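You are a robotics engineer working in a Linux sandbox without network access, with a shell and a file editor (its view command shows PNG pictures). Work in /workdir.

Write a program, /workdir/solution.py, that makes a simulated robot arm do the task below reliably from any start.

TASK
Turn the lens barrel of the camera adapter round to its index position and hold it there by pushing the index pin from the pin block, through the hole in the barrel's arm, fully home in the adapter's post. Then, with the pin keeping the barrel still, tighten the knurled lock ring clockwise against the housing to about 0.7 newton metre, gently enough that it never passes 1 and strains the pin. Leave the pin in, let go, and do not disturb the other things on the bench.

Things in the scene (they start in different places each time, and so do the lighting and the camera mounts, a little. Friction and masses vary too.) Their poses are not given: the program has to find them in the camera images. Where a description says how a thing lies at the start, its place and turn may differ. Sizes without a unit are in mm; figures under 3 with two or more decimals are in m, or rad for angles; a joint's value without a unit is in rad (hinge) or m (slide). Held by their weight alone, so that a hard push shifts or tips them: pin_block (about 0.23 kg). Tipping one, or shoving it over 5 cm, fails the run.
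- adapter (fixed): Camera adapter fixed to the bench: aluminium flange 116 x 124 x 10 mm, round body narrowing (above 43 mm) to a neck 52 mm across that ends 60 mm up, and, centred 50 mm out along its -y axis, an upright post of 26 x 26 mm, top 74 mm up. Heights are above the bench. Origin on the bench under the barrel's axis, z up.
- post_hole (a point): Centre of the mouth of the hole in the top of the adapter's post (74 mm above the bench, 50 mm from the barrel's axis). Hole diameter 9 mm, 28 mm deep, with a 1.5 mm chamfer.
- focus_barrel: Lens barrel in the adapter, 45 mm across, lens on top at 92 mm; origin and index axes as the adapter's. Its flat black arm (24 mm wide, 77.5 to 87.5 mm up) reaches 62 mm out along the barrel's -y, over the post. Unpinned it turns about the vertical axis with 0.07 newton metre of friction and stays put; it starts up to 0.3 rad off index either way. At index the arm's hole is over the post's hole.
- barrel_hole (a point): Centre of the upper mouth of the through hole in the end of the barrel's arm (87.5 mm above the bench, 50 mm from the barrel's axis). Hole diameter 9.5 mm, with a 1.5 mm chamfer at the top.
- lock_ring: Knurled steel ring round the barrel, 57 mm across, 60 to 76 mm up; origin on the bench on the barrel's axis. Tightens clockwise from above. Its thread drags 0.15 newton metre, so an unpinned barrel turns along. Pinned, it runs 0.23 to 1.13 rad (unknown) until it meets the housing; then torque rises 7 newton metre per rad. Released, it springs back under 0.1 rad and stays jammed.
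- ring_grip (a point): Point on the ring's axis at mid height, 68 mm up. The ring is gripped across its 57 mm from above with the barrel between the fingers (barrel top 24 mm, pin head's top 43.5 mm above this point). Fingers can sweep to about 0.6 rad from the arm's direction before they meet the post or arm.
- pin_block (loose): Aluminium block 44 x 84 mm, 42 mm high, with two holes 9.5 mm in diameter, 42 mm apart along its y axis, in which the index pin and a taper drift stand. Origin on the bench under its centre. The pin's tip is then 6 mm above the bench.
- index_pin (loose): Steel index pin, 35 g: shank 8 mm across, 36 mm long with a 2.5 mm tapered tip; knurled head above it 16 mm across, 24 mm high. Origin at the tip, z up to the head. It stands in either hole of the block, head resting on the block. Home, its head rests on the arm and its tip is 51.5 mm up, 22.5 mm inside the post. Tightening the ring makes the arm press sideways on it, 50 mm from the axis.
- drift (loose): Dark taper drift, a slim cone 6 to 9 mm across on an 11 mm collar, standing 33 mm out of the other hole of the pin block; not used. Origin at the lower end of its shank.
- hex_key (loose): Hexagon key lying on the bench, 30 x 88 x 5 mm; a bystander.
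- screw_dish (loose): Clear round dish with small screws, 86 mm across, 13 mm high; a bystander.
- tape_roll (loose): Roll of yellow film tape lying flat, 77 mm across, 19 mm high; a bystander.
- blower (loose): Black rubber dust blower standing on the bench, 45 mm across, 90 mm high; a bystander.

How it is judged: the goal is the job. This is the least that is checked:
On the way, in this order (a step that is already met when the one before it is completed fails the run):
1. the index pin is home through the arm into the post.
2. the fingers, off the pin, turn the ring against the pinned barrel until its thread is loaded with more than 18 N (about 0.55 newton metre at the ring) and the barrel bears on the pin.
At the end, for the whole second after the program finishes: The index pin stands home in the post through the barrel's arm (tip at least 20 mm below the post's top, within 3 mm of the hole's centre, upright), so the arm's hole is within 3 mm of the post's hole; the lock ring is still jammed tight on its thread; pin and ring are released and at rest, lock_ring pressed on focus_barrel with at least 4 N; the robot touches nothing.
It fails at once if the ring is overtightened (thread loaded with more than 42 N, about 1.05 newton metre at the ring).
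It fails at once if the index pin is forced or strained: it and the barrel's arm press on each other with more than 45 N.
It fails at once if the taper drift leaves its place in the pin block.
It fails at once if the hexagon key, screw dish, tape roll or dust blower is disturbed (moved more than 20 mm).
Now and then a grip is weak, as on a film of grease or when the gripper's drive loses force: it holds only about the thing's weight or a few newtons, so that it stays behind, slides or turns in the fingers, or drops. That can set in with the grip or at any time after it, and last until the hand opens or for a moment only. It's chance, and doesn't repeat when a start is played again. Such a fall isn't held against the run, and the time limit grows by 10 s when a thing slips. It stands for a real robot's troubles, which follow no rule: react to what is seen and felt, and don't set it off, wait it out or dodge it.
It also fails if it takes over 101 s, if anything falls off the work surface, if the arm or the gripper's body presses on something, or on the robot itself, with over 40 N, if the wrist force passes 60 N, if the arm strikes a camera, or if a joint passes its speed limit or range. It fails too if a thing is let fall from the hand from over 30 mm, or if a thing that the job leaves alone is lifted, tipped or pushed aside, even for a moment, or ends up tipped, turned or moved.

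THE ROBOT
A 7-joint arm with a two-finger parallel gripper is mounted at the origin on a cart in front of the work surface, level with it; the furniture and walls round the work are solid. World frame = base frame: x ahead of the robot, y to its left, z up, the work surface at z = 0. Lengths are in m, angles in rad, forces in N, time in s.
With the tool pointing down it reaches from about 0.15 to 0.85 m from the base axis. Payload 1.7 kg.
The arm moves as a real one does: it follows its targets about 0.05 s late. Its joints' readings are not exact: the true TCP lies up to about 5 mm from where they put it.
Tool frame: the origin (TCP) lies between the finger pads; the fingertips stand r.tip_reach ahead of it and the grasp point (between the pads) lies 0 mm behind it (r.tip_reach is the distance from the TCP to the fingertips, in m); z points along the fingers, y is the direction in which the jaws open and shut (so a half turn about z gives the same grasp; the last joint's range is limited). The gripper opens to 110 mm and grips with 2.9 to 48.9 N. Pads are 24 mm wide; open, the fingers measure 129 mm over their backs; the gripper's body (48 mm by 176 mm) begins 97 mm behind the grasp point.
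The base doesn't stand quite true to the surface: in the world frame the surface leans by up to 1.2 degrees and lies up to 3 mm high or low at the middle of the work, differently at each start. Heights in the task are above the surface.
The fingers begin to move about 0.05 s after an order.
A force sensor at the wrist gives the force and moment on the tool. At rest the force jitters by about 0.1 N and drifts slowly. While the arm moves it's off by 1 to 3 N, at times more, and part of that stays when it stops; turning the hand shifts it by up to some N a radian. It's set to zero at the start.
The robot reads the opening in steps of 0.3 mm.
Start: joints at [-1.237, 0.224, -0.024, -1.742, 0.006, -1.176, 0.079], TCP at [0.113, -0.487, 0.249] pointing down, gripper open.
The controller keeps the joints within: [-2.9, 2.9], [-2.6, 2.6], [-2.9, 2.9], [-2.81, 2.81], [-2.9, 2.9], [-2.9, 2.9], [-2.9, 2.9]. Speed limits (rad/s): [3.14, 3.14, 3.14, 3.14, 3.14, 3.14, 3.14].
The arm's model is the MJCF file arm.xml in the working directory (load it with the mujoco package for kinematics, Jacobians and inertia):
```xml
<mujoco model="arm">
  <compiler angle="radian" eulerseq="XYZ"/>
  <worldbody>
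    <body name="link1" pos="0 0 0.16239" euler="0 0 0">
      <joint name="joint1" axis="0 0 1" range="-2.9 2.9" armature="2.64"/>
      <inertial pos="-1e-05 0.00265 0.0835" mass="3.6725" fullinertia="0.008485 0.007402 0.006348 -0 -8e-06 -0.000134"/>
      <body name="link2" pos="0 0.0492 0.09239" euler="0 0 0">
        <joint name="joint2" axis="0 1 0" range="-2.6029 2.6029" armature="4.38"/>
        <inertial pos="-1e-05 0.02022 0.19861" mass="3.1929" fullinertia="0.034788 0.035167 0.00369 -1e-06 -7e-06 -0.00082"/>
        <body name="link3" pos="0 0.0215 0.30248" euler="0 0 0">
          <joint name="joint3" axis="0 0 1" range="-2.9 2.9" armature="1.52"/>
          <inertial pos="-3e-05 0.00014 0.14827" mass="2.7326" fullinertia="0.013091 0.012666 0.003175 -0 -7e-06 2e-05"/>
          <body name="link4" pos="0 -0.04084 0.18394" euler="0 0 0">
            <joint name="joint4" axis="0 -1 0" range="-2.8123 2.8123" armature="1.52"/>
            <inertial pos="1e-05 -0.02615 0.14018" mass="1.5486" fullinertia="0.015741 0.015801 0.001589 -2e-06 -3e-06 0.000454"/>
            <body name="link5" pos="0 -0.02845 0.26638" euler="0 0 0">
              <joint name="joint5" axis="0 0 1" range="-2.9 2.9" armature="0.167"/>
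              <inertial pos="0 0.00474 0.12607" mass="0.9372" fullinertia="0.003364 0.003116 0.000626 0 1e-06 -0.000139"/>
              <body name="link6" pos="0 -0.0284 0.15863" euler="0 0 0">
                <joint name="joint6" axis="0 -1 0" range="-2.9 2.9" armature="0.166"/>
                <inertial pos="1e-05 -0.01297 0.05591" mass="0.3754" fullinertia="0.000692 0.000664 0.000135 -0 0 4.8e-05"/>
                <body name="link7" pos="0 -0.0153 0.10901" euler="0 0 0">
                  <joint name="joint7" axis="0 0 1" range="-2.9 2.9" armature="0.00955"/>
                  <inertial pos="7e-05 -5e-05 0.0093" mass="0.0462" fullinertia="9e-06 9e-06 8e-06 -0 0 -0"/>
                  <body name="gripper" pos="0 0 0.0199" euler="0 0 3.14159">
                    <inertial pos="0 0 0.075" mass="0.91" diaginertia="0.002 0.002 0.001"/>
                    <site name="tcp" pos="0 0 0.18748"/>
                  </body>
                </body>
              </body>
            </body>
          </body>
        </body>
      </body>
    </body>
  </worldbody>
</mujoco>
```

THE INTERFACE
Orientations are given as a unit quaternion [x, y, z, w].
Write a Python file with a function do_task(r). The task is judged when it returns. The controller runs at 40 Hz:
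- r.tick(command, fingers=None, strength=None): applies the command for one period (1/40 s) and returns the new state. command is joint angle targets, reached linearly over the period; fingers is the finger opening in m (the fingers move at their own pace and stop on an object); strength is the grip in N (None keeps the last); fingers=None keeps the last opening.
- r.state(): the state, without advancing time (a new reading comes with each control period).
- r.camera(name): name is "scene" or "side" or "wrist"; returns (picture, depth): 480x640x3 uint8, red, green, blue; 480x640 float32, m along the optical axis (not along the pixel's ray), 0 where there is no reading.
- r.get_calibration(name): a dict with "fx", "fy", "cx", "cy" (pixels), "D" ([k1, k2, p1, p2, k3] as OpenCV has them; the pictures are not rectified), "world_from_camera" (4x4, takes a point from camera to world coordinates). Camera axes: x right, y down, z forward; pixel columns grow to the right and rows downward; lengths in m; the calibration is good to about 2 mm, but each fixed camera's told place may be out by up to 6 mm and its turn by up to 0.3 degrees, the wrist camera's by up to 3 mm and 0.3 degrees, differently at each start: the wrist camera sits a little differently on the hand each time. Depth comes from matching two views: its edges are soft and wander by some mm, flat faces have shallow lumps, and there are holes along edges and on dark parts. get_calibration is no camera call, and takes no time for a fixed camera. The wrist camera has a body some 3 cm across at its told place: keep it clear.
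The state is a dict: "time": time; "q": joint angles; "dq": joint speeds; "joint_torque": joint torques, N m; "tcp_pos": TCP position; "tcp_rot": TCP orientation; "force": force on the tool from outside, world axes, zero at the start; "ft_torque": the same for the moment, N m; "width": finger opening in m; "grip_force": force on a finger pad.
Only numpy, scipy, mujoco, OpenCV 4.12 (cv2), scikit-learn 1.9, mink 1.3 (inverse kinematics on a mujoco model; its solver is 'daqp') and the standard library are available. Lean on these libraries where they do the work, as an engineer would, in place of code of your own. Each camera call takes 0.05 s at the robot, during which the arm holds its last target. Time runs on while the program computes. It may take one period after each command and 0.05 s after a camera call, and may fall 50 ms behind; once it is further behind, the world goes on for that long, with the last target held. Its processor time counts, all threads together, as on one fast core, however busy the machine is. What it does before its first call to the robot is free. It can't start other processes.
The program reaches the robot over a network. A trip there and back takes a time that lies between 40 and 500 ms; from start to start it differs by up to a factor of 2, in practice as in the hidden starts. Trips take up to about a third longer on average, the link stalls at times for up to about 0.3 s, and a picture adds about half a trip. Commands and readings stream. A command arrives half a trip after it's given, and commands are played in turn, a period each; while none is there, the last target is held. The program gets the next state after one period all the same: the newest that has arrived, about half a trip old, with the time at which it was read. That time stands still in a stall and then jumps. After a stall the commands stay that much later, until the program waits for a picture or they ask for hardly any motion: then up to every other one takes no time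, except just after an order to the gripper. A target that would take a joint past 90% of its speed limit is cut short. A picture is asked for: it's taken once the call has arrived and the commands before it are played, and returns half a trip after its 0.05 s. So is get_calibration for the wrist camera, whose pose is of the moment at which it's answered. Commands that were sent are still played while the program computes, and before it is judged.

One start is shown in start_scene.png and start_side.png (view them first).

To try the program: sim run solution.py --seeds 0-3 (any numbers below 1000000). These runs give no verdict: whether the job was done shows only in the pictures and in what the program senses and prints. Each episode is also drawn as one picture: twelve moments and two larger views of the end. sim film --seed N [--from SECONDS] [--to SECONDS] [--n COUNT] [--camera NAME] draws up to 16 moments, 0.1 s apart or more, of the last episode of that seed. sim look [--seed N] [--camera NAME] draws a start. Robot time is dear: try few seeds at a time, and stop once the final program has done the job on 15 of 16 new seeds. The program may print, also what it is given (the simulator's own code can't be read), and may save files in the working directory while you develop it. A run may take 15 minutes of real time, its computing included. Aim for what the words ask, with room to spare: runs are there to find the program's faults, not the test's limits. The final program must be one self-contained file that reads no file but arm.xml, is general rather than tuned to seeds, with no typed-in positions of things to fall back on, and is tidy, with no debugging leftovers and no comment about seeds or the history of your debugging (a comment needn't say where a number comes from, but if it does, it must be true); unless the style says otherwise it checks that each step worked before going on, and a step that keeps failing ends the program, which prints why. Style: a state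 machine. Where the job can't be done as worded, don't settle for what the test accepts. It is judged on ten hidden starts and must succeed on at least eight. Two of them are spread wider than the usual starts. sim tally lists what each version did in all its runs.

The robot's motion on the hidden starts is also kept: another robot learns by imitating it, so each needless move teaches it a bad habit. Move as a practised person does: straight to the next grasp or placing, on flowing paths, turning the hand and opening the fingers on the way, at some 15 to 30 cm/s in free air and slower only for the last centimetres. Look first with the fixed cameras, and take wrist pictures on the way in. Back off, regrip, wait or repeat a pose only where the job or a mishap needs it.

View /workdir/start_scene.png

View /workdir/start_side.png

```bash
cd /workdir; ls -la; cat arm.xml | head -5; sim --help; sim run --help; sim look --help; sim film --help; nproc; python -V
```

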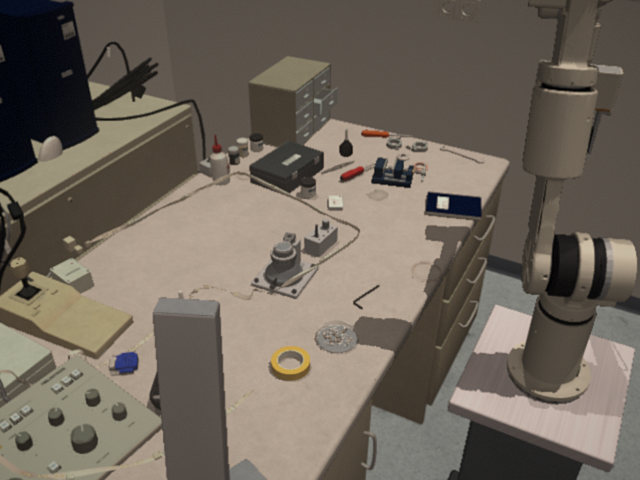

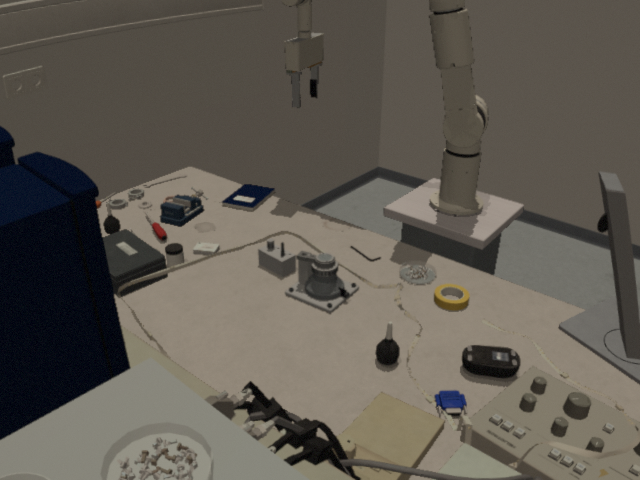

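```text
total 828
drwxr-xr-x  3 agent agent   4096 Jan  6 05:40 .
drwxr-xr-x 23 root  root    4096 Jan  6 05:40 ..
-rw-r--r--  1 agent agent   2395 Jan  1  1970 arm.xml
drwxr-xr-x  2 agent agent   4096 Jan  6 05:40 pics
-rw-r--r--  1 agent agent 425059 Jan  1  1970 start_scene.png
-rw-r--r--  1 agent agent 404275 Jan  1  1970 start_side.png
<mujoco model="arm">
  <compiler angle="radian" eulerseq="XYZ"/>
  <worldbody>
    <body name="link1" pos="0 0 0.16239" euler="0 0 0">
      <joint name="joint1" axis="0 0 1" range="-2.9 2.9" armature="2.64"/>
usage: sim [-h] {run,look,film,tally} ...

positional arguments:
  {run,look,film,tally}

options:
  -h, --help            show this help message and exit
usage: sim run [-h] [--seeds SEEDS] [--film] program

positional arguments:
  program

options:
  -h, --help     show this help message and exit
  --seeds SEEDS
  --film
usage: sim look [-h] [--seed SEED] [--camera CAMERA]

options:
  -h, --help       show this help message and exit
  --seed SEED
  --camera CAMERA
usage: sim film [-h] [--seed SEED] [--from START] [--to STOP] [--n N]
                [--camera CAMERA]

options:
  -h, --help       show this help message and exit
  --seed SEED
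  --from START
  --to STOP
  --n N
  --camera CAMERA
4
Python 3.13.15
```

```bash
cd /workdir; for s in 0 1 2 3; do sim look --seed $s; done; sim look --seed 0 --camera wrist; ls pics; sim tally
```

```text
picture: /workdir/pics/look_1.png
picture: /workdir/pics/look_2.png
picture: /workdir/pics/look_3.png
picture: /workdir/pics/look_4.png
picture: /workdir/pics/look_5.png
look_1.png
look_2.png
look_3.png
look_4.png
look_5.png
no runs yet
```

View /workdir/pics/look_1.png

View /workdir/pics/look_2.png

View /workdir/pics/look_5.png

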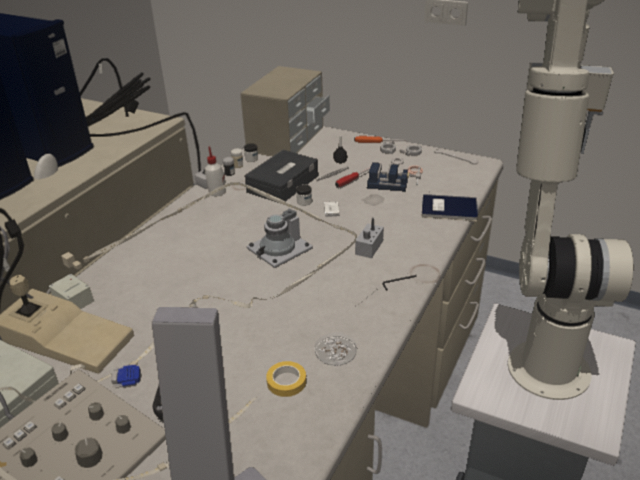

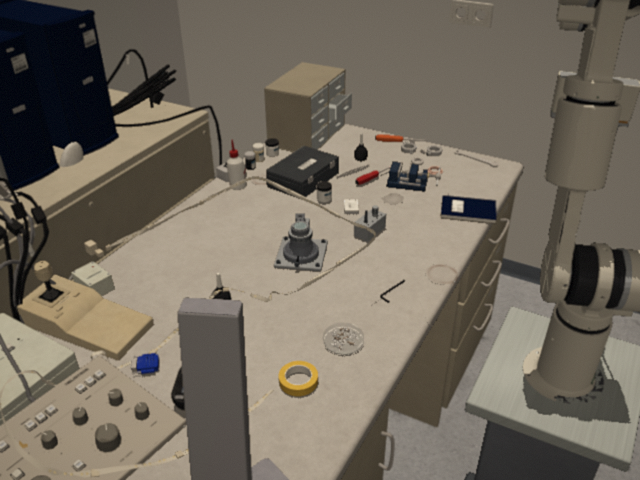

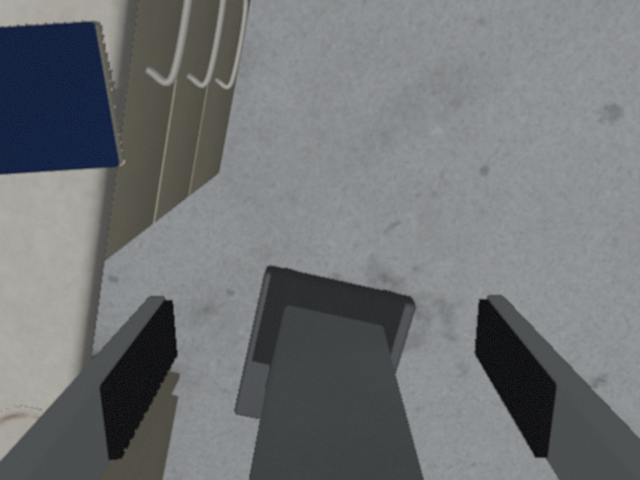

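```bash
cd /workdir; mkdir -p dev data; cat > dev/cap0.py <<'E'
import pickle, time, os, numpy as np
def do_task(r):
    d={'state':r.state(),'tip':r.tip_reach}
    for n in ('scene','side','wrist'):
        d[n]=(r.camera(n),r.get_calibration(n))
        print(n,r.state()['time'])
    k=len([f for f in os.listdir('data') if f.startswith('fix')])
    pickle.dump(d,open('data/fix_%d_%d.pkl'%(k,os.getpid()),'wb'))
    np.set_printoptions(precision=4,suppress=True)
    print(d['state'],d['tip'],[a for a in dir(r) if a[0]!='_'])
    for n in ('scene','side','wrist'): print(d[n][1])
E
time sim run dev/cap0.py --seeds 0-7 2>&1 | cut -c1-400 | head -120; ls data
```

```text
seed 0: ran (2.42 s)
  peaks (forces smoothed over 0.04 s; joint_speed as a share of its limit): {'wrist_N': 0.03, 'joint_speed': 0.0}
  printed:
    scene 0.2167
    side 0.525
    wrist 1.0333
    {'time': 0.0, 'q': array([-1.2373,  0.2243, -0.0238, -1.743 ,  0.0058, -1.1758,  0.0792]), 'dq': array([-0.0015, -0.0006, -0.0012, -0.001 ,  0.0008,  0.0032,  0.0001]), 'joint_torque': array([ -0.0963, -18.1071,  -0.7258,  10.4708,  -0.4767,   0.0367,
             0.005 ]), 'tcp_pos': array([ 0.1133, -0.4867,  0.2489]), 'tcp_rot': array([ 0.7832, -0.6218, -0.0006, -0.0004]), 'force': array([0., 0., 0.]), 'ft_torque': array([-0.0014, -0.0009, -0.0021]), 'grip_force': 0.0, 'width': 0.110352} 0.011 ['MotionError', 'camera', 'get_calibration', 'state', 'tick', 'tip_reach']
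    {'fx': 645.0859626691204, 'fy': 645.0859626691204, 'cx': 324.55548834288743, 'cy': 250.6771467153055, 'D': array([-0.041,  0.   ,  0.   ,  0.   ,  0.   ]), 'world_from_camera': array([[-0.8985, -0.2403,  0.3675, -0.02  ],
           [-0.4384,  0.5381, -0.7199,  0.9811],
           [-0.0247, -0.8079, -0.5888,  0.9479],
           [ 0.    ,  0.    ,  0.    ,  1.    ]])}
    {'fx': 572.5073139999132, 'fy': 572.5073139999132, 'cx': 326.99799273617407, 'cy': 243.2592472774182, 'D': array([-0.1774,  0.    ,  0.    ,  0.    ,  0.    ]), 'world_from_camera': array([[-0.6279,  0.3716, -0.6838,  1.443 ],
           [ 0.7783,  0.2974, -0.553 ,  0.6453],
           [-0.0022, -0.8795, -0.4759,  0.7151],
           [ 0.    ,  0.    ,  0.    ,  1.    ]])}
    {'fx': 524.2584772066499, 'fy': 524.2584772066499, 'cx': 322.8553551659626, 'cy': 239.0405580696927, 'D': array([0.0222, 0.    , 0.    , 0.    , 0.    ]), 'world_from_camera': array([[-0.9739, -0.218 , -0.0625,  0.1322],
           [-0.2268,  0.9366,  0.2671, -0.5658],
           [ 0.0004,  0.2743, -0.9617,  0.4166],
           [ 0.    ,  0.    ,  0.    ,  1.    ]])}
seed 1: ran (3.14 s)
  peaks (forces smoothed over 0.04 s; joint_speed as a share of its limit): {'wrist_N': 0.02, 'joint_speed': 0.0}
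  printed:
    scene 0.3417
    side 0.8333
    wrist 1.6833
    {'time': 0.0, 'q': array([-1.2373,  0.2243, -0.0239, -1.743 ,  0.0058, -1.1758,  0.0792]), 'dq': array([-0.0012, -0.    ,  0.0019,  0.0007,  0.0012,  0.0026,  0.0007]), 'joint_torque': array([  0.2814, -18.2808,  -0.5216,  10.4362,  -0.4382,   0.0252,
             0.0049]), 'tcp_pos': array([ 0.1133, -0.4867,  0.2489]), 'tcp_rot': array([ 0.7832, -0.6218, -0.0006, -0.0004]), 'force': array([0., 0., 0.]), 'ft_torque': array([ 0.0021, -0.0048,  0.0014]), 'grip_force': 0.0, 'width': 0.110352} 0.011 ['MotionError', 'camera', 'get_calibration', 'state', 'tick', 'tip_reach']
    {'fx': 645.0859626691204, 'fy': 645.0859626691204, 'cx': 324.55548834288743, 'cy': 250.6771467153055, 'D': array([-0.041,  0.   ,  0.   ,  0.   ,  0.   ]), 'world_from_camera': array([[-0.8804, -0.287 ,  0.3775,  0.0114],
           [-0.4741,  0.5138, -0.715 ,  1.011 ],
           [ 0.0112, -0.8085, -0.5884,  0.9437],
           [ 0.    ,  0.    ,  0.    ,  1.    ]])}
    {'fx': 572.5073139999132, 'fy': 572.5073139999132, 'cx': 326.99799273617407, 'cy': 243.2592472774182, 'D': array([-0.1774,  0.    ,  0.    ,  0.    ,  0.    ]), 'world_from_camera': array([[-0.6256,  0.3683, -0.6877,  1.4722],
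           [ 0.7801,  0.2965, -0.5509,  0.659 ],
           [ 0.001 , -0.8811, -0.4729,  0.7118],
           [ 0.    ,  0.    ,  0.    ,  1.    ]])}
    {'fx': 524.2584772066499, 'fy': 524.2584772066499, 'cx': 322.8553551659626, 'cy': 239.0405580696927, 'D': array([0.0222, 0.    , 0.    , 0.    , 0.    ]), 'world_from_camera': array([[-0.9739, -0.218 , -0.0625,  0.1322],
           [-0.2268,  0.9366,  0.2671, -0.5658],
           [ 0.0004,  0.2743, -0.9617,  0.4166],
           [ 0.    ,  0.    ,  0.    ,  1.    ]])}
seed 2: ran (3.24 s)
  peaks (forces smoothed over 0.04 s; joint_speed as a share of its limit): {'wrist_N': 0.02, 'joint_speed': 0.0}
  printed:
    scene 0.375
    side 0.9167
    wrist 1.775
    {'time': 0.0, 'q': array([-1.2373,  0.2243, -0.0238, -1.743 ,  0.0058, -1.1757,  0.0792]), 'dq': array([ 0.0011,  0.0006,  0.0009, -0.0009,  0.0009,  0.0009,  0.0004]), 'joint_torque': array([ -0.187 , -18.0673,  -0.7799,  10.4783,  -0.4835,   0.0399,
            -0.0009]), 'tcp_pos': array([ 0.1134, -0.4867,  0.2489]), 'tcp_rot': array([ 0.7832, -0.6218, -0.0005, -0.0004]), 'force': array([0., 0., 0.]), 'ft_torque': array([ 0.0005,  0.0028, -0.0015]), 'grip_force': 0.0, 'width': 0.110352} 0.011 ['MotionError', 'camera', 'get_calibration', 'state', 'tick', 'tip_reach']
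    {'fx': 645.0859626691204, 'fy': 645.0859626691204, 'cx': 324.55548834288743, 'cy': 250.6771467153055, 'D': array([-0.041,  0.   ,  0.   ,  0.   ,  0.   ]), 'world_from_camera': array([[-0.8836, -0.2726,  0.3807, -0.0283],
           [-0.4682,  0.5271, -0.7092,  0.9781],
           [-0.0074, -0.8049, -0.5934,  0.9539],
           [ 0.    ,  0.    ,  0.    ,  1.    ]])}
    {'fx': 572.5073139999132, 'fy': 572.5073139999132, 'cx': 326.99799273617407, 'cy': 243.2592472774182, 'D': array([-0.1774,  0.    ,  0.    ,  0.    ,  0.    ]), 'world_from_camera': array([[-0.6122,  0.3962, -0.6843,  1.4628],
           [ 0.7907,  0.2979, -0.5348,  0.643 ],
           [-0.008 , -0.8685, -0.4956,  0.7356],
           [ 0.    ,  0.    ,  0.    ,  1.    ]])}
    {'fx': 524.2584772066499, 'fy': 524.2584772066499, 'cx': 322.8553551659626, 'cy': 239.0405580696927, 'D': array([0.0222, 0.    , 0.    , 0.    , 0.    ]), 'world_from_camera': array([[-0.9739, -0.218 , -0.0625,  0.1322],
           [-0.2268,  0.9366,  0.2671, -0.5658],
           [ 0.0004,  0.2743, -0.9617,  0.4166],
           [ 0.    ,  0.    ,  0.    ,  1.    ]])}
seed 3: ran (3.1 s)
  peaks (forces smoothed over 0.04 s; joint_speed as a share of its limit): {'wrist_N': 0.02, 'joint_speed': 0.0}
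  printed:
    scene 0.3417
    side 0.825
    wrist 1.6583
    {'time': 0.0, 'q': array([-1.2373,  0.2236, -0.0238, -1.743 ,  0.0058, -1.1758,  0.0792]), 'dq': array([ 0.0002,  0.0007, -0.0002, -0.0009,  0.0004, -0.0006,  0.0002]), 'joint_torque': array([ -0.368 , -21.0845,  -0.9631,  10.3958,  -0.5035,   0.0187,
             0.006 ]), 'tcp_pos': array([ 0.1134, -0.4867,  0.2492]), 'tcp_rot': array([ 0.7832, -0.6218, -0.0003, -0.0002]), 'force': array([0., 0., 0.]), 'ft_torque': array([-0.0014, -0.0019, -0.003 ]), 'grip_force': 0.0, 'width': 0.110352} 0.011 ['MotionError', 'camera', 'get_calibration', 'state', 'tick', 'tip_reach']
    {'fx': 645.0859626691204, 'fy': 645.0859626691204, 'cx': 324.55548834288743, 'cy': 250.6771467153055, 'D': array([-0.041,  0.   ,  0.   ,  0.   ,  0.   ]), 'world_from_camera': array([[-0.8776, -0.2755,  0.3923, -0.0341],
           [-0.4794,  0.507 , -0.7164,  0.9975],
           [-0.0015, -0.8168, -0.577 ,  0.9386],
           [ 0.    ,  0.    ,  0.    ,  1.    ]])}
    {'fx': 572.5073139999132, 'fy': 572.5073139999132, 'cx': 326.99799273617407, 'cy': 243.2592472774182, 'D': array([-0.1774,  0.    ,  0.    ,  0.    ,  0.    ]), 'world_from_camera': array([[-0.6312,  0.3902, -0.6703,  1.4279],
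           [ 0.7755,  0.3304, -0.538 ,  0.6465],
           [ 0.0115, -0.8594, -0.5112,  0.7391],
           [ 0.    ,  0.    ,  0.    ,  1.    ]])}
    {'fx': 524.2584772066499, 'fy': 524.2584772066499, 'cx': 322.8553551659626, 'cy': 239.0405580696927, 'D': array([0.0222, 0.    , 0.    , 0.    , 0.    ]), 'world_from_camera': array([[-0.9739, -0.2181, -0.0623,  0.1322],
           [-0.2268,  0.9368,  0.2664, -0.5657],
           [ 0.0003,  0.2736, -0.9618,  0.4169],
           [ 0.    ,  0.    ,  0.    ,  1.    ]])}
seed 4: ran (2.77 s)
  peaks (forces smoothed over 0.04 s; joint_speed as a share of its limit): {'wrist_N': 0.03, 'joint_speed': 0.0}
  printed:
    scene 0.3
    side 0.7
    wrist 1.3417
    {'time': 0.0, 'q': array([-1.2373,  0.2243, -0.0239, -1.743 ,  0.0058, -1.1758,  0.0792]), 'dq': array([-0.0005, -0.0008, -0.0005,  0.0002,  0.0007, -0.001 ,  0.0001]), 'joint_torque': array([  0.2271, -18.4049,  -0.5844,  10.4079,  -0.4486,   0.0231,
            -0.0022]), 'tcp_pos': array([ 0.1133, -0.4867,  0.2489]), 'tcp_rot': array([ 0.7832, -0.6218, -0.0005, -0.0004]), 'force': array([0., 0., 0.]), 'ft_torque': array([ 0.0055, -0.004 ,  0.0059]), 'grip_force': 0.0, 'width': 0.110352} 0.011 ['MotionError', 'camera', 'get_calibration', 'state', 'tick', 'tip_reach']
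    {'fx': 645.0859626691204, 'fy': 645.0859626691204, 'cx': 324.55548834288743, 'cy': 250.6771467153055, 'D': array([-0.041,  0.   ,  0.   ,  0.   ,  0.   ]), 'world_from_camera': array([[-0.8835, -0.2893,  0.3684,  0.0024],
           [-0.468 ,  0.5128, -0.7198,  1.0171],
           [ 0.0193, -0.8083, -0.5884,  0.9633],
           [ 0.    ,  0.    ,  0.    ,  1.    ]])}
    {'fx': 572.5073139999132, 'fy': 572.5073139999132, 'cx': 326.99799273617407, 'cy': 243.2592472774182, 'D': array([-0.1774,  0.    ,  0.    ,  0.    ,  0.    ]), 'world_from_camera': array([[-0.6545,  0.3373, -0.6767,  1.4578],
           [ 0.7555,  0.3283, -0.567 ,  0.662 ],
           [ 0.0309, -0.8823, -0.4697,  0.7183],
           [ 0.    ,  0.    ,  0.    ,  1.    ]])}
    {'fx': 524.2584772066499, 'fy': 524.2584772066499, 'cx': 322.8553551659626, 'cy': 239.0405580696927, 'D': array([0.0222, 0.    , 0.    , 0.    , 0.    ]), 'world_from_camera': array([[-0.9739, -0.218 , -0.0625,  0.1322],
           [-0.2268,  0.9366,  0.2671, -0.5658],
           [ 0.0004,  0.2743, -0.9617,  0.4166],
           [ 0.    ,  0.    ,  0.    ,  1.    ]])}
seed 5: ran (3.31 s)
  peaks (forces smoothed over 0.04 s; joint_speed as a share of its limit): {'wrist_N': 0.02, 'joint_speed': 0.0}
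  printed:
    scene 0.475
    side 1.025
    wrist 1.8583
    {'time': 0.0, 'q': array([-1.2373,  0.2242, -0.0238, -1.743 ,  0.0058, -1.1758,  0.0792]), 'dq': array([-0.0007, -0.0014, -0.    ,  0.0009,  0.0002, -0.0037, -0.0011]), 'joint_torque': array([ -0.1506, -17.9433,  -0.7302,  10.4972,  -0.4832,   0.0474,
             0.0071]), 'tcp_pos': array([ 0.1133, -0.4866,  0.2489]), 'tcp_rot': array([ 0.7832, -0.6218, -0.0006, -0.0004]), 'force': array([0., 0., 0.]), 'ft_torque': array([-0.0005,  0.0012,  0.002 ]), 'grip_force': 0.0, 'width': 0.110352} 0.011 ['MotionError', 'camera', 'get_calibration', 'state', 'tick', 'tip_reach']
    {'fx': 645.0859626691204, 'fy': 645.0859626691204, 'cx': 324.55548834288743, 'cy': 250.6771467153055, 'D': array([-0.041,  0.   ,  0.   ,  0.   ,  0.   ]), 'world_from_camera': array([[-0.881 , -0.2596,  0.3956, -0.0131],
           [-0.4729,  0.5138, -0.7158,  1.003 ],
           [-0.0175, -0.8177, -0.5754,  0.9525],
           [ 0.    ,  0.    ,  0.    ,  1.    ]])}
    {'fx': 572.5073139999132, 'fy': 572.5073139999132, 'cx': 326.99799273617407, 'cy': 243.2592472774182, 'D': array([-0.1774,  0.    ,  0.    ,  0.    ,  0.    ]), 'world_from_camera': array([[-0.5962,  0.3945, -0.6992,  1.4715],
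           [ 0.8028,  0.2898, -0.521 ,  0.6357],
           [-0.0028, -0.872 , -0.4895,  0.7249],
           [ 0.    ,  0.    ,  0.    ,  1.    ]])}
    {'fx': 524.2584772066499, 'fy': 524.2584772066499, 'cx': 322.8553551659626, 'cy': 239.0405580696927, 'D': array([0.0222, 0.    , 0.    , 0.    , 0.    ]), 'world_from_camera': array([[-0.9739, -0.218 , -0.0625,  0.1322],
           [-0.2268,  0.9366,  0.267 , -0.5658],
           [ 0.0004,  0.2743, -0.9617,  0.4166],
           [ 0.    ,  0.    ,  0.    ,  1.    ]])}
fix_0_972.pkl
fix_1_974.pkl
fix_2_979.pkl
fix_3_975.pkl
fix_4_1006.pkl
fix_5_1012.pkl
fix_6_1015.pkl
fix_7_1009.pkl

real	0m16.156s
user	0m0.031s
sys	0m0.008s
```

```bash
cd /workdir; cat > dev/hm.py <<'E'
import pickle,glob,numpy as np,cv2
def cloud(dep,c):
    v,u=np.nonzero(dep>0)
    K=np.array([[c['fx'],0,c['cx']],[0,c['fy'],c['cy']],[0,0,1]])
    n=cv2.undistortPoints(np.stack([u,v],1).astype(np.float32)[:,None],K,c['D'])[:,0]
    z=dep[v,u];P=np.c_[n*z[:,None],z];T=c['world_from_camera']
    return P@T[:3,:3].T+T[:3,3],v,u
if __name__=='__main__':
  rows=[];cr=[]
  for f in sorted(glob.glob('data/fix*')):
    d=pickle.load(open(f,'rb'));ims=[]
    H=np.full((450,300),-1.)
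    for n in('scene','side'):
        (im,dep),c=d[n];P,v,u=cloud(dep,c)
        i=((P[:,1]+.45)/.002).astype(int);j=((P[:,0]-.25)/.002).astype(int)
        m=(i>=0)&(i<450)&(j>=0)&(j<300)&(P[:,2]<.15)
        np.maximum.at(H,(i[m],j[m]),P[m,2])
    o=cv2.applyColorMap(np.clip((H+.01)/.12*255,0,255).astype(np.uint8),cv2.COLORMAP_TURBO);o[H==-1]=0
    rows.append(o[::-1])
  cv2.imwrite('pics/hm.png',np.vstack([np.hstack(rows[:4]),np.hstack(rows[4:8])]))
  d=pickle.load(open(sorted(glob.glob('data/fix*'))[0],'rb'))
  o=[]
  for n in('scene','side'):
    (im,dep),c=d[n];P,v,u=cloud(dep,c);Z=np.full(dep.shape,-1.);Z[v,u]=P[:,2]
    z=cv2.applyColorMap(np.clip((Z+.01)/.12*255,0,255).astype(np.uint8),cv2.COLORMAP_TURBO);z[Z==-1]=0
    o.append(cv2.resize(np.hstack([im[180:320,220:420,::-1],z[180:320,220:420]]),None,fx=3.5,fy=3.5,interpolation=cv2.INTER_CUBIC))
  cv2.imwrite('pics/cr.png',np.vstack(o))
E
python dev/hm.py
```

View /workdir/pics/hm.png

View /workdir/pics/cr.png

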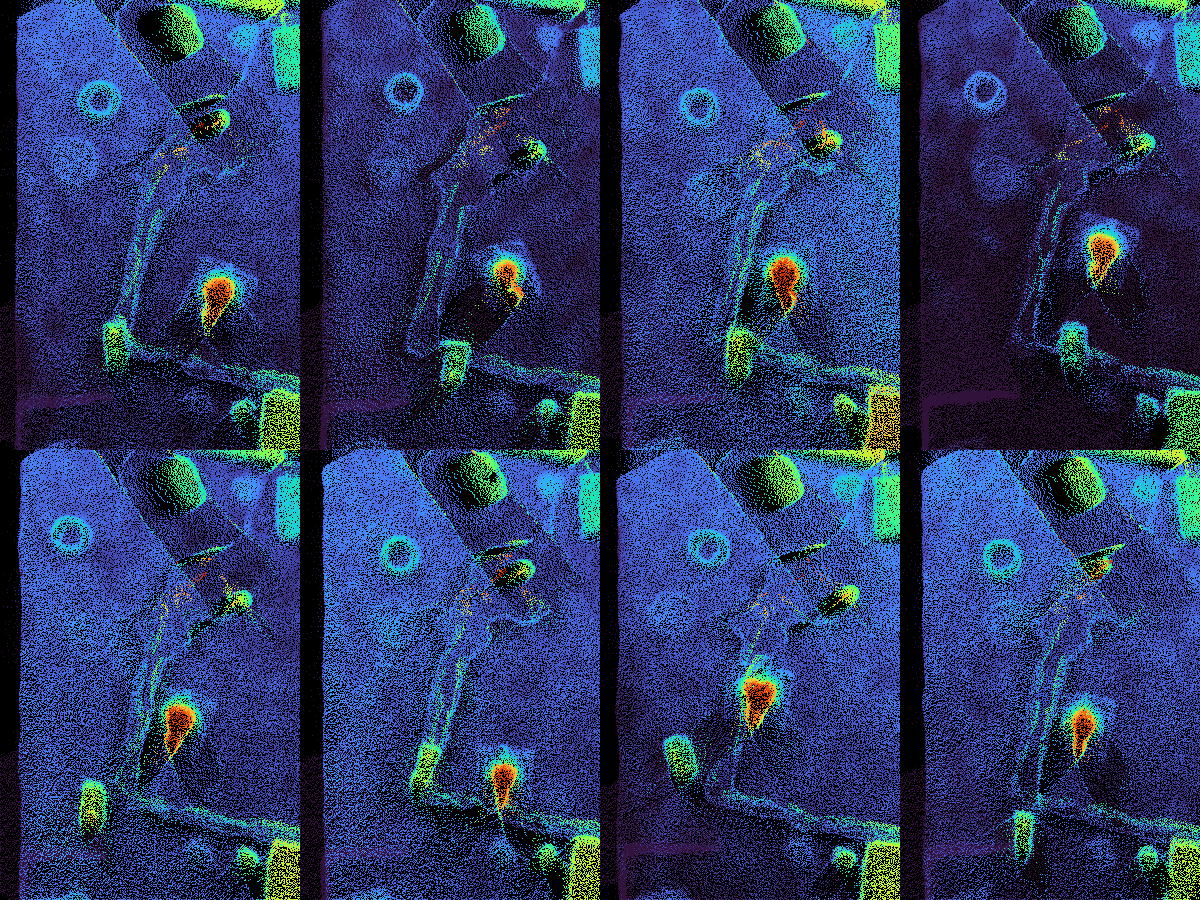

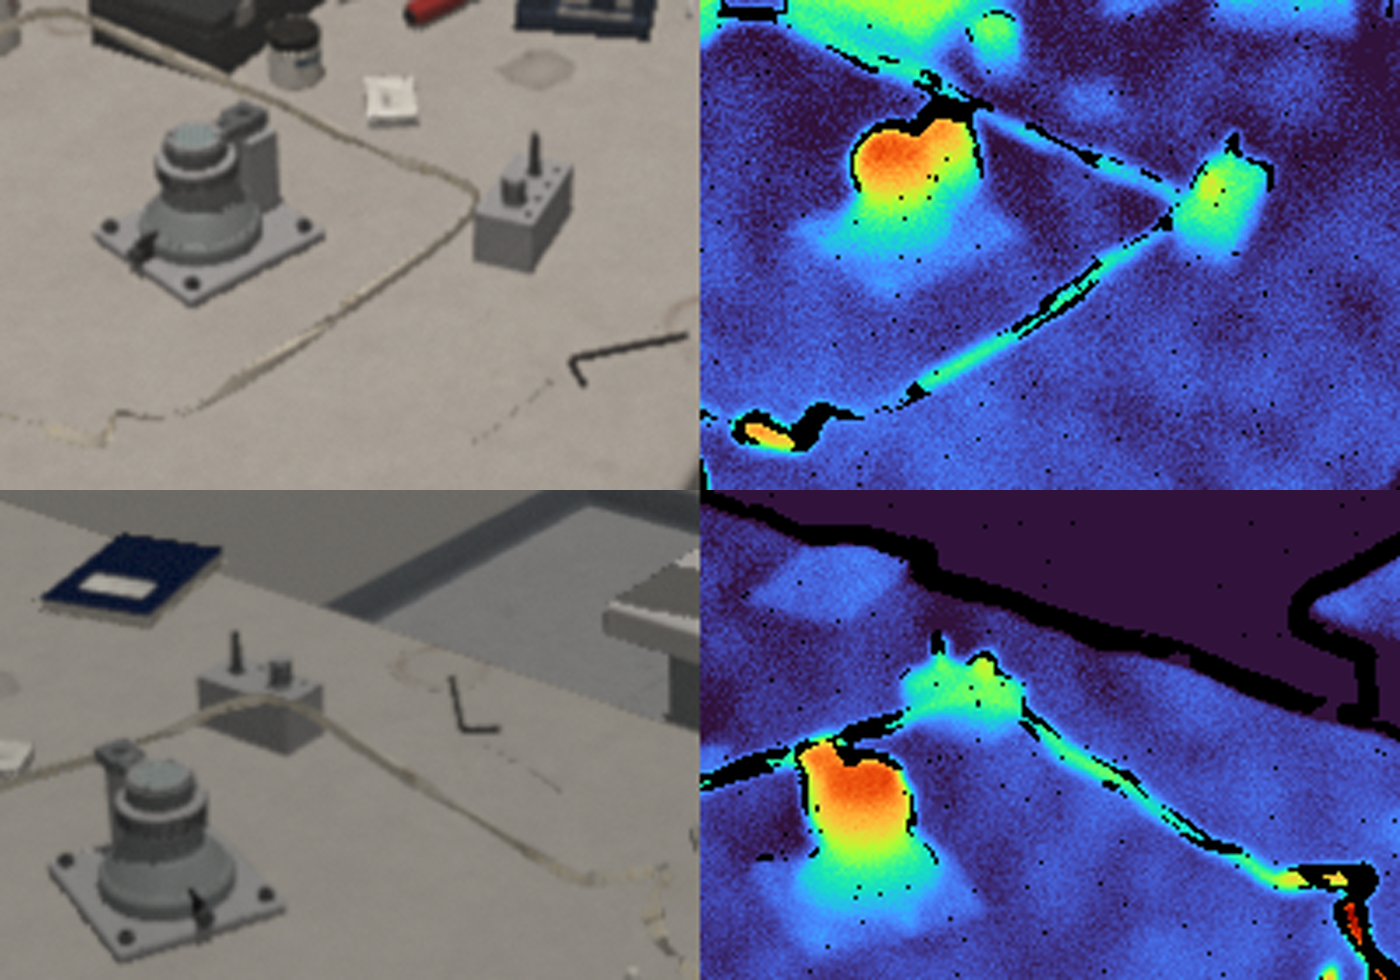

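```bash
cd /workdir; cat > dev/coarse.py <<'E'
import pickle,glob,time,numpy as np,cv2
CELL=.003; LO=np.array([.25,-.6]); SHAPE=(210,370)
def cloud(dep,c):
    v,u=np.nonzero(dep>0)
    x=(u-c['cx'])/c['fx'];y=(v-c['cy'])/c['fy'];r2=x*x+y*y;s=np.ones_like(x)
    for _ in range(4): s=1/(1+c['D'][0]*r2*s*s)
    z=dep[v,u];P=np.c_[x*s*z,y*s*z,z];T=c['world_from_camera']
    return P@T[:3,:3].T+T[:3,3],v,u
def plane(P):
    P=P[np.abs(P[:,2])<.03][::7];A=np.c_[P[:,:2],np.ones(len(P))];w=np.array([0,0,np.median(P[:,2])])
    for tol in(.015,.008,.005,.004,.004):
        m=np.abs(A@w-P[:,2])<tol;w=np.linalg.lstsq(A[m],P[m,2],rcond=None)[0]
    return w
def adapter_h(x,y):
    r=np.hypot(x,y);h=np.where((abs(x)<.058)&(abs(y)<.062),.010,0)
    h=np.where(r<.045,.035,h);h=np.where(r<.0285,.076,h);h=np.where(r<.0225,.09,h)
    return np.where((abs(x)<.013)&(y<-.02)&(y>-.063),.08,h)
def block_h(x,y): return np.where((abs(x)<.022)&(abs(y)<.042),.042,0)
def coarse(d):
    S=np.zeros(SHAPE);N=np.zeros(SHAPE);H=np.full(SHAPE,-1.);ws=[]
    for n in('scene','side'):
        (im,dep),c=d[n];P,v,u=cloud(dep,c)
        ij=np.floor((P[:,:2]-LO)/CELL).astype(int)
        m=(ij>=0).all(1)&(ij<SHAPE).all(1)&(P[:,2]<.2)&(P[:,2]>-.03);P=P[m];ij=ij[m]
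        w=plane(P);ws.append(w);h=P[:,2]-P[:,:2]@w[:2]-w[2]
        np.maximum.at(H,(ij[:,0],ij[:,1]),h)
    seen=(H>-1).astype(np.float32);H=np.where(H>-1,H,0).astype(np.float32)
    out=[]
    for f,R,yaws in((adapter_h,.085,np.arange(0,2*np.pi,np.pi/18)),(block_h,.066,np.arange(0,np.pi,np.pi/18))):
        n=int(R/CELL);g=np.arange(-n,n+1)*CELL;X,Y=np.meshgrid(g,g,indexing='ij');best=[]
        disc=(np.hypot(X,Y)<R).astype(np.float32)
        cc=lambda a,k:cv2.filter2D(a,-1,k.astype(np.float32),borderType=cv2.BORDER_CONSTANT)
        hh=cc(H*H,disc);sc=[]
        for a in yaws:
            t=cv2.GaussianBlur(f(X*np.cos(a)+Y*np.sin(a),-X*np.sin(a)+Y*np.cos(a)).astype(np.float32),(0,0),1.)*disc
            tt=cc(seen,t*t)
            sc.append(1-(hh-2*cc(H,t)+tt+ .1*(t*t).sum())/(tt+.1*(t*t).sum()))
        sc=np.array(sc);k,i,j=np.unravel_index(sc.argmax(),sc.shape);s2=sc.max(0);cv2.circle(s2,(int(j),int(i)),20,-1,-1)
        i2,j2=np.unravel_index(s2.argmax(),s2.shape)
        out.append((*(LO+(np.array([i,j])+.5)*CELL),yaws[k],sc.max(),s2.max(),*(LO+(np.array([i2,j2])+.5)*CELL)))
    return np.array(out),np.array(ws),H
if __name__=='__main__':
    np.set_printoptions(precision=4,suppress=True,linewidth=150)
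    for f in sorted(glob.glob('data/fix*')):
        d=pickle.load(open(f,'rb'));t=time.process_time();o,w,H=coarse(d);print(f,time.process_time()-t);print(o,w.ravel())
E
python dev/coarse.py
```

```text
data/fix_0_972.pkl 1.0153313240000001
[[ 0.6895 -0.1365  5.9341  0.7692  0.636   0.5785 -0.5535]
 [ 0.6265  0.3855  0.3491  0.4433  0.4221  0.4825 -0.2295]] [-0.0006  0.0156  0.0006 -0.0046  0.0133  0.0025]
data/fix_1_974.pkl 0.8825051370000001
[[ 0.6625 -0.0975  0.5236  0.7864  0.6202  0.5875 -0.5595]
 [ 0.5605 -0.2745  2.9671  0.5419  0.425   0.7195  0.1485]] [-0.0139  0.0028 -0.0014 -0.0165 -0.0015  0.0089]
data/fix_2_979.pkl 0.8674190620000002
[[ 0.6205 -0.1005  0.1745  0.7331  0.6454  0.5305 -0.2445]
 [ 0.3265 -0.4965  0.1745  0.3735  0.3702  0.8425  0.2955]] [ 0.0234  0.0015 -0.0052  0.0227  0.0005 -0.0129]
data/fix_3_975.pkl 0.9420787369999997
[[ 0.6565 -0.0465  6.1087  0.7558  0.6428  0.5935 -0.2385]
 [ 0.8425  0.3045  1.5708  0.3967  0.3801  0.3925 -0.4845]] [ 0.0067  0.0159 -0.0117  0.007   0.0179 -0.0148]
data/fix_4_1006.pkl 0.869682804
[[ 0.6115 -0.0885  5.9341  0.7329  0.6425  0.5935 -0.5595]
 [ 0.4345 -0.2595  2.9671  0.5588  0.4066  0.3925  0.2925]] [-0.0132 -0.0056  0.012  -0.0148 -0.0001  0.0091]
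data/fix_5_1012.pkl 0.8405700019999998
[[ 0.6565 -0.2055  0.      0.7564  0.5874  0.5635 -0.5535]
 [ 0.5035 -0.1785  2.7925  0.539   0.4447  0.8545  0.3165]] [-0.0105  0.0011  0.0122 -0.0105  0.0044  0.0076]
data/fix_6_1015.pkl 0.8775290949999999
[[ 0.5665 -0.0405  6.1087  0.6992  0.6233  0.4165 -0.1815]
 [ 0.4105 -0.1635  0.3491  0.5454  0.4157  0.4015 -0.4815]] [ 0.0115  0.018  -0.006   0.0086  0.0154 -0.0019]
data/fix_7_1009.pkl 0.8564134989999994
[[ 0.6175 -0.1005  6.1087  0.7836  0.6108  0.5875 -0.5565]
 [ 0.4975 -0.3165  2.9671  0.58    0.4079  0.8545  0.3045]] [ 0.0005  0.0139  0.004   0.0007  0.0196 -0.0013]
```

```bash
cd /workdir; cat > dev/sl.py <<'E'
import sys;sys.path.insert(0,'dev')
from coarse import *
def proj(P,c):
    T=c['world_from_camera'];p=(P-T[:3,3])@T[:3,:3];n=p[...,:2]/p[...,2:];s=1+c['D'][0]*(n*n).sum(-1,keepdims=True)
    return n*s*[c['fx'],c['fy']]+[c['cx'],c['cy']]
rows=[]
for f in sorted(glob.glob('data/fix*'))[:8]:
    d=pickle.load(open(f,'rb'));o=[];Hs=[]
    X,Y=np.meshgrid(np.arange(.3,.8,.002),np.arange(-.45,.1,.002),indexing='ij')
    for n in('scene','side'):
        (im,dep),c=d[n];P,v,u=cloud(dep,c);m=(P[:,0]>.25)&(P[:,0]<.88)&(abs(P[:,1])<.5);w=plane(P[m])
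        Z=np.full(dep.shape,np.nan,np.float32);Z[v,u]=P[:,2]-P[:,:2]@w[:2]-w[2]
        uv=proj(np.stack([X,Y,.042+X*w[0]+Y*w[1]+w[2]],-1),c).astype(np.float32)
        h=cv2.remap(Z,uv[...,0],uv[...,1],cv2.INTER_NEAREST);Hs.append(h)
        o.append(cv2.remap(im[...,::-1].copy(),uv[...,0],uv[...,1],cv2.INTER_LINEAR))
    h=np.fmin(*Hs)
    z=cv2.applyColorMap(np.clip((np.nan_to_num(h)+.01)/.1*255,0,255).astype(np.uint8),cv2.COLORMAP_TURBO);z[np.isnan(h)]=0
    rows.append(np.hstack(o+[z]))
cv2.imwrite('pics/hm.png',np.hstack([np.vstack(rows[:4]),np.vstack(rows[4:])]))
E
python dev/sl.py
```

View /workdir/pics/hm.png

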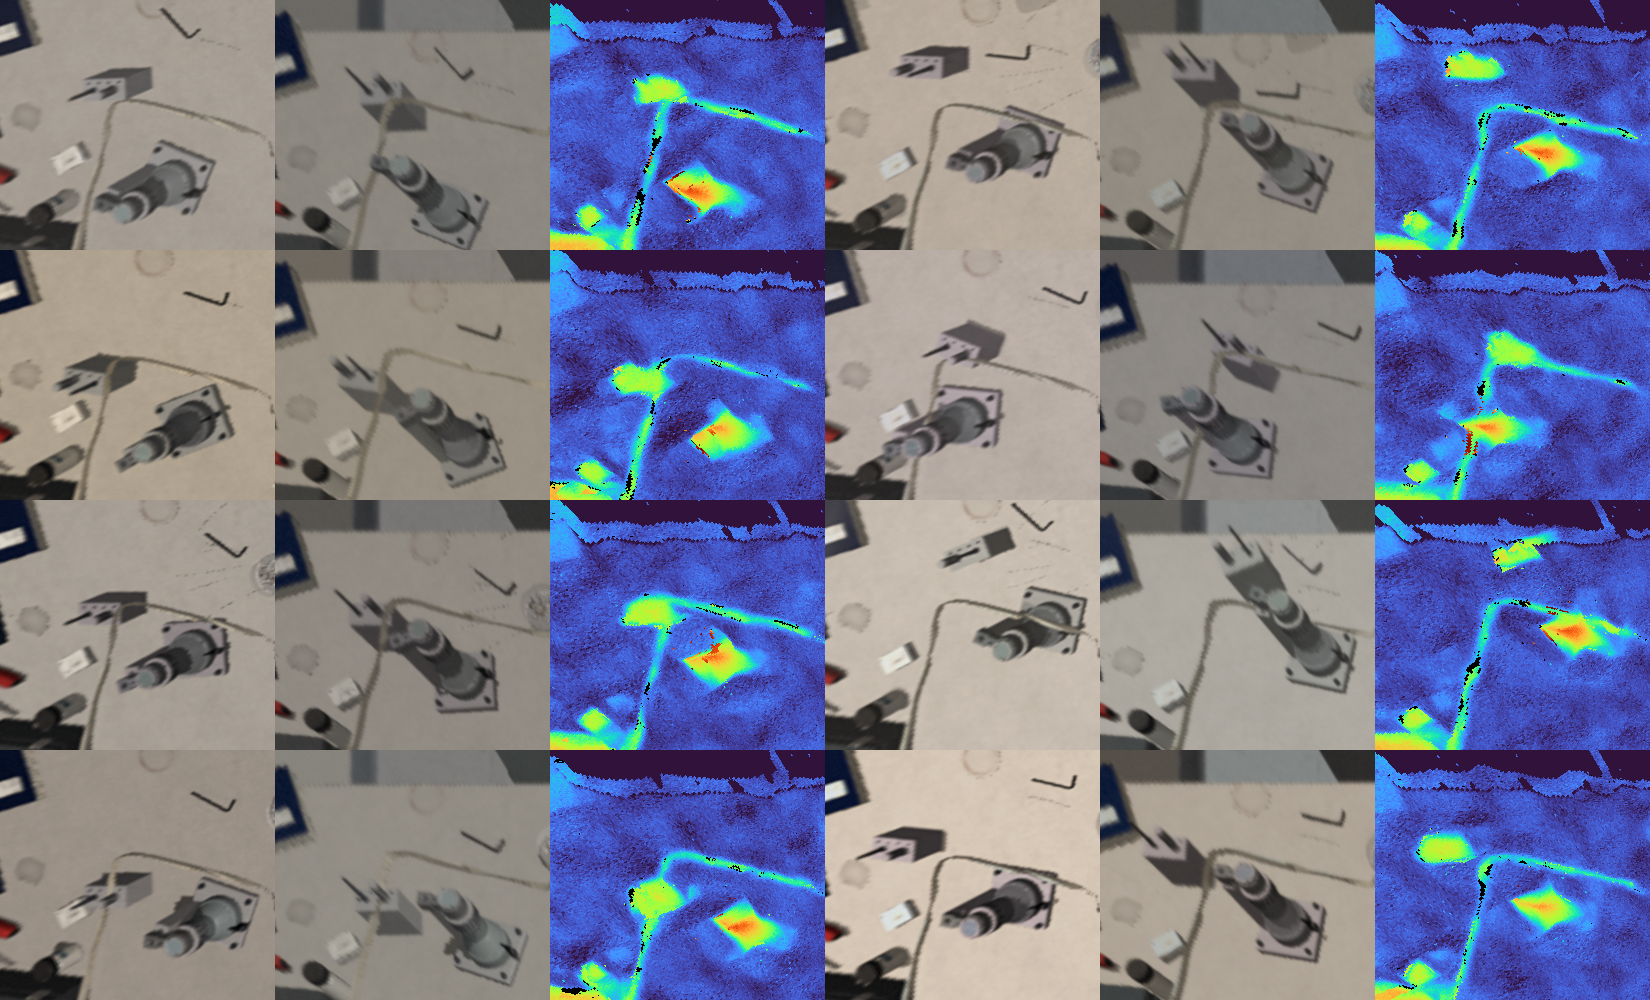

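```bash
cd /workdir; cat > dev/coarse.py <<'E'
import pickle,glob,time,numpy as np,cv2
CELL=.004
GX,GY=np.meshgrid(np.arange(.25,.88,CELL),np.arange(-.6,.5,CELL),indexing='ij')
def proj(P,c):
    T=c['world_from_camera'];p=(P-T[:3,3])@T[:3,:3];n=p[...,:2]/p[...,2:];s=1+c['D'][0]*(n*n).sum(-1,keepdims=True)
    return n*s*[c['fx'],c['fy']]+[c['cx'],c['cy']],p[...,2]
def seen(P,view):
    (im,dep),c=view;uv,z=proj(P,c);uv=uv.astype(np.float32)
    d=cv2.remap(dep,uv,None,cv2.INTER_NEAREST);o=c['world_from_camera'][:3,3]
    return o+(P-o)*np.where(d>0,d/z,np.nan)[...,None],cv2.remap(im,uv,None,cv2.INTER_LINEAR)
def plane(view):
    P=seen(np.dstack([GX,GY,0*GX]),view)[0].reshape(-1,3)
    P=P[np.abs(P[:,2])<.03];A=np.c_[P[:,:2],np.ones(len(P))];w=np.array([0,0,np.median(P[:,2])])
    for tol in(.015,.008,.005,.004,.004,.004):
        m=np.abs(A@w-P[:,2])<tol;w=np.linalg.lstsq(A[m],P[m,2],rcond=None)[0]
    return w
def sl(views,ws,h):
    H=[];C=[]
    for v,w in zip(views,ws):
        P,c=seen(np.dstack([GX,GY,h+GX*w[0]+GY*w[1]+w[2]]),v);H.append(P[...,2]-P[...,:2]@w[:2]-w[2])
        g=c.mean(2);C.append(g/np.median(g))
    return np.fmin(*H),np.fmax(*C)
def box(x,y,a,b): return np.maximum(abs(x)-a,abs(y)-b)
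def match(ins,out,sdf,yaws,R):
    n=int(R/CELL);g=np.arange(-n,n+1)*CELL;X,Y=np.meshgrid(g,g,indexing='ij');sc=[]
    cc=lambda a,k:cv2.filter2D(a.astype(np.float32),-1,(k/k.sum()).astype(np.float32),borderType=cv2.BORDER_CONSTANT)
    for a in yaws:
        s=sdf(X*np.cos(a)+Y*np.sin(a),-X*np.sin(a)+Y*np.cos(a))
        sc.append(cc(ins,s<0)*cc(out,(s>.004)&(s<.024))**2)
    sc=np.array(sc);k,i,j=np.unravel_index(sc.argmax(),sc.shape);s2=sc.max(0);cv2.circle(s2,(int(j),int(i)),15,-1,-1)
    i2,j2=np.unravel_index(s2.argmax(),s2.shape)
    return GX[i,j],GY[i,j],yaws[k],sc.max(),s2.max(),GX[i2,j2],GY[i2,j2]
def coarse(d):
    V=[d['scene'],d['side']];ws=[plane(v) for v in V]
    H,C=sl(V,ws,.085)
    A=match((H>.062)&(H<.105)&(C>.3),~(H>.062),lambda x,y:np.minimum(np.hypot(x,y)-.026,box(x,y+.035,.012,.027)),np.arange(0,2*np.pi,np.pi/16),.09)
    H,C=sl(V,ws,.042)
    B=match((H>.03)&(H<.068)&(C>.5)&(np.hypot(GX-A[0],GY-A[1])>.06),~(H>.03),lambda x,y:box(x,y,.022,.042),np.arange(0,np.pi,np.pi/16),.085)
    return np.array([A,B]),np.array(ws)
if __name__=='__main__':
    np.set_printoptions(precision=4,suppress=True,linewidth=150)
    for f in sorted(glob.glob('data/fix*')):
        d=pickle.load(open(f,'rb'));t=time.process_time();o,w=coarse(d);print(f,time.process_time()-t);print(o,w.ravel())
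E
OMP_NUM_THREADS=1 OPENBLAS_NUM_THREADS=1 python dev/coarse.py
```

```text
data/fix_0_972.pkl 0.316453825
[[ 0.686  -0.132   6.0868  0.7862  0.3342  0.678  -0.192 ]
 [ 0.482  -0.228   0.      0.7499  0.6839  0.622   0.384 ]] [-0.0018  0.0153  0.0012 -0.0041  0.0128  0.0023]
data/fix_1_974.pkl 0.293618089
[[ 0.666  -0.092   0.3927  0.8641  0.3891  0.69   -0.148 ]
 [ 0.558  -0.272   0.      0.8127  0.7287  0.626   0.384 ]] [-0.0149  0.0026 -0.0008 -0.016  -0.0018  0.0087]
data/fix_2_979.pkl 0.28799991300000005
[[ 0.622  -0.1     0.1963  0.746   0.3251  0.646  -0.156 ]
 [ 0.522  -0.252   0.      0.8095  0.4049  0.626   0.392 ]] [ 0.0239  0.0014 -0.0054  0.0226  0.0005 -0.0129]
data/fix_3_975.pkl 0.2844747189999999
[[ 0.658  -0.048   6.0868  0.8     0.3234  0.65   -0.108 ]
 [ 0.63    0.388   0.7854  0.8246  0.6728  0.594  -0.24  ]] [ 0.0061  0.0159 -0.0115  0.007   0.0176 -0.0148]
data/fix_4_1006.pkl 0.28644659100000003
[[ 0.61   -0.092   6.0868  0.7302  0.3148  0.602  -0.152 ]
 [ 0.43   -0.26    0.      0.7407  0.6342  0.63    0.384 ]] [-0.0135 -0.006   0.0121 -0.0137 -0.0002  0.0084]
data/fix_5_1012.pkl 0.288062692
[[ 0.654  -0.196   0.1963  0.8004  0.3275  0.662  -0.256 ]
 [ 0.502  -0.18    2.7489  0.8203  0.6146  0.626   0.396 ]] [-0.0106  0.0014  0.0122 -0.0095  0.0045  0.007 ]
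data/fix_6_1015.pkl 0.27587749800000005
[[ 0.566  -0.04    5.8905  0.9015  0.319   0.542  -0.096 ]
 [ 0.406  -0.168   0.3927  0.697   0.3643  0.63    0.392 ]] [ 0.0108  0.0179 -0.0057  0.0091  0.0156 -0.0022]
data/fix_7_1009.pkl 0.28513072799999994
[[ 0.618  -0.092   0.      0.7142  0.3378  0.614  -0.152 ]
 [ 0.498  -0.316   0.      0.89    0.3228  0.782   0.448 ]] [ 0.0004  0.0132  0.004   0.0005  0.0191 -0.0011]
```

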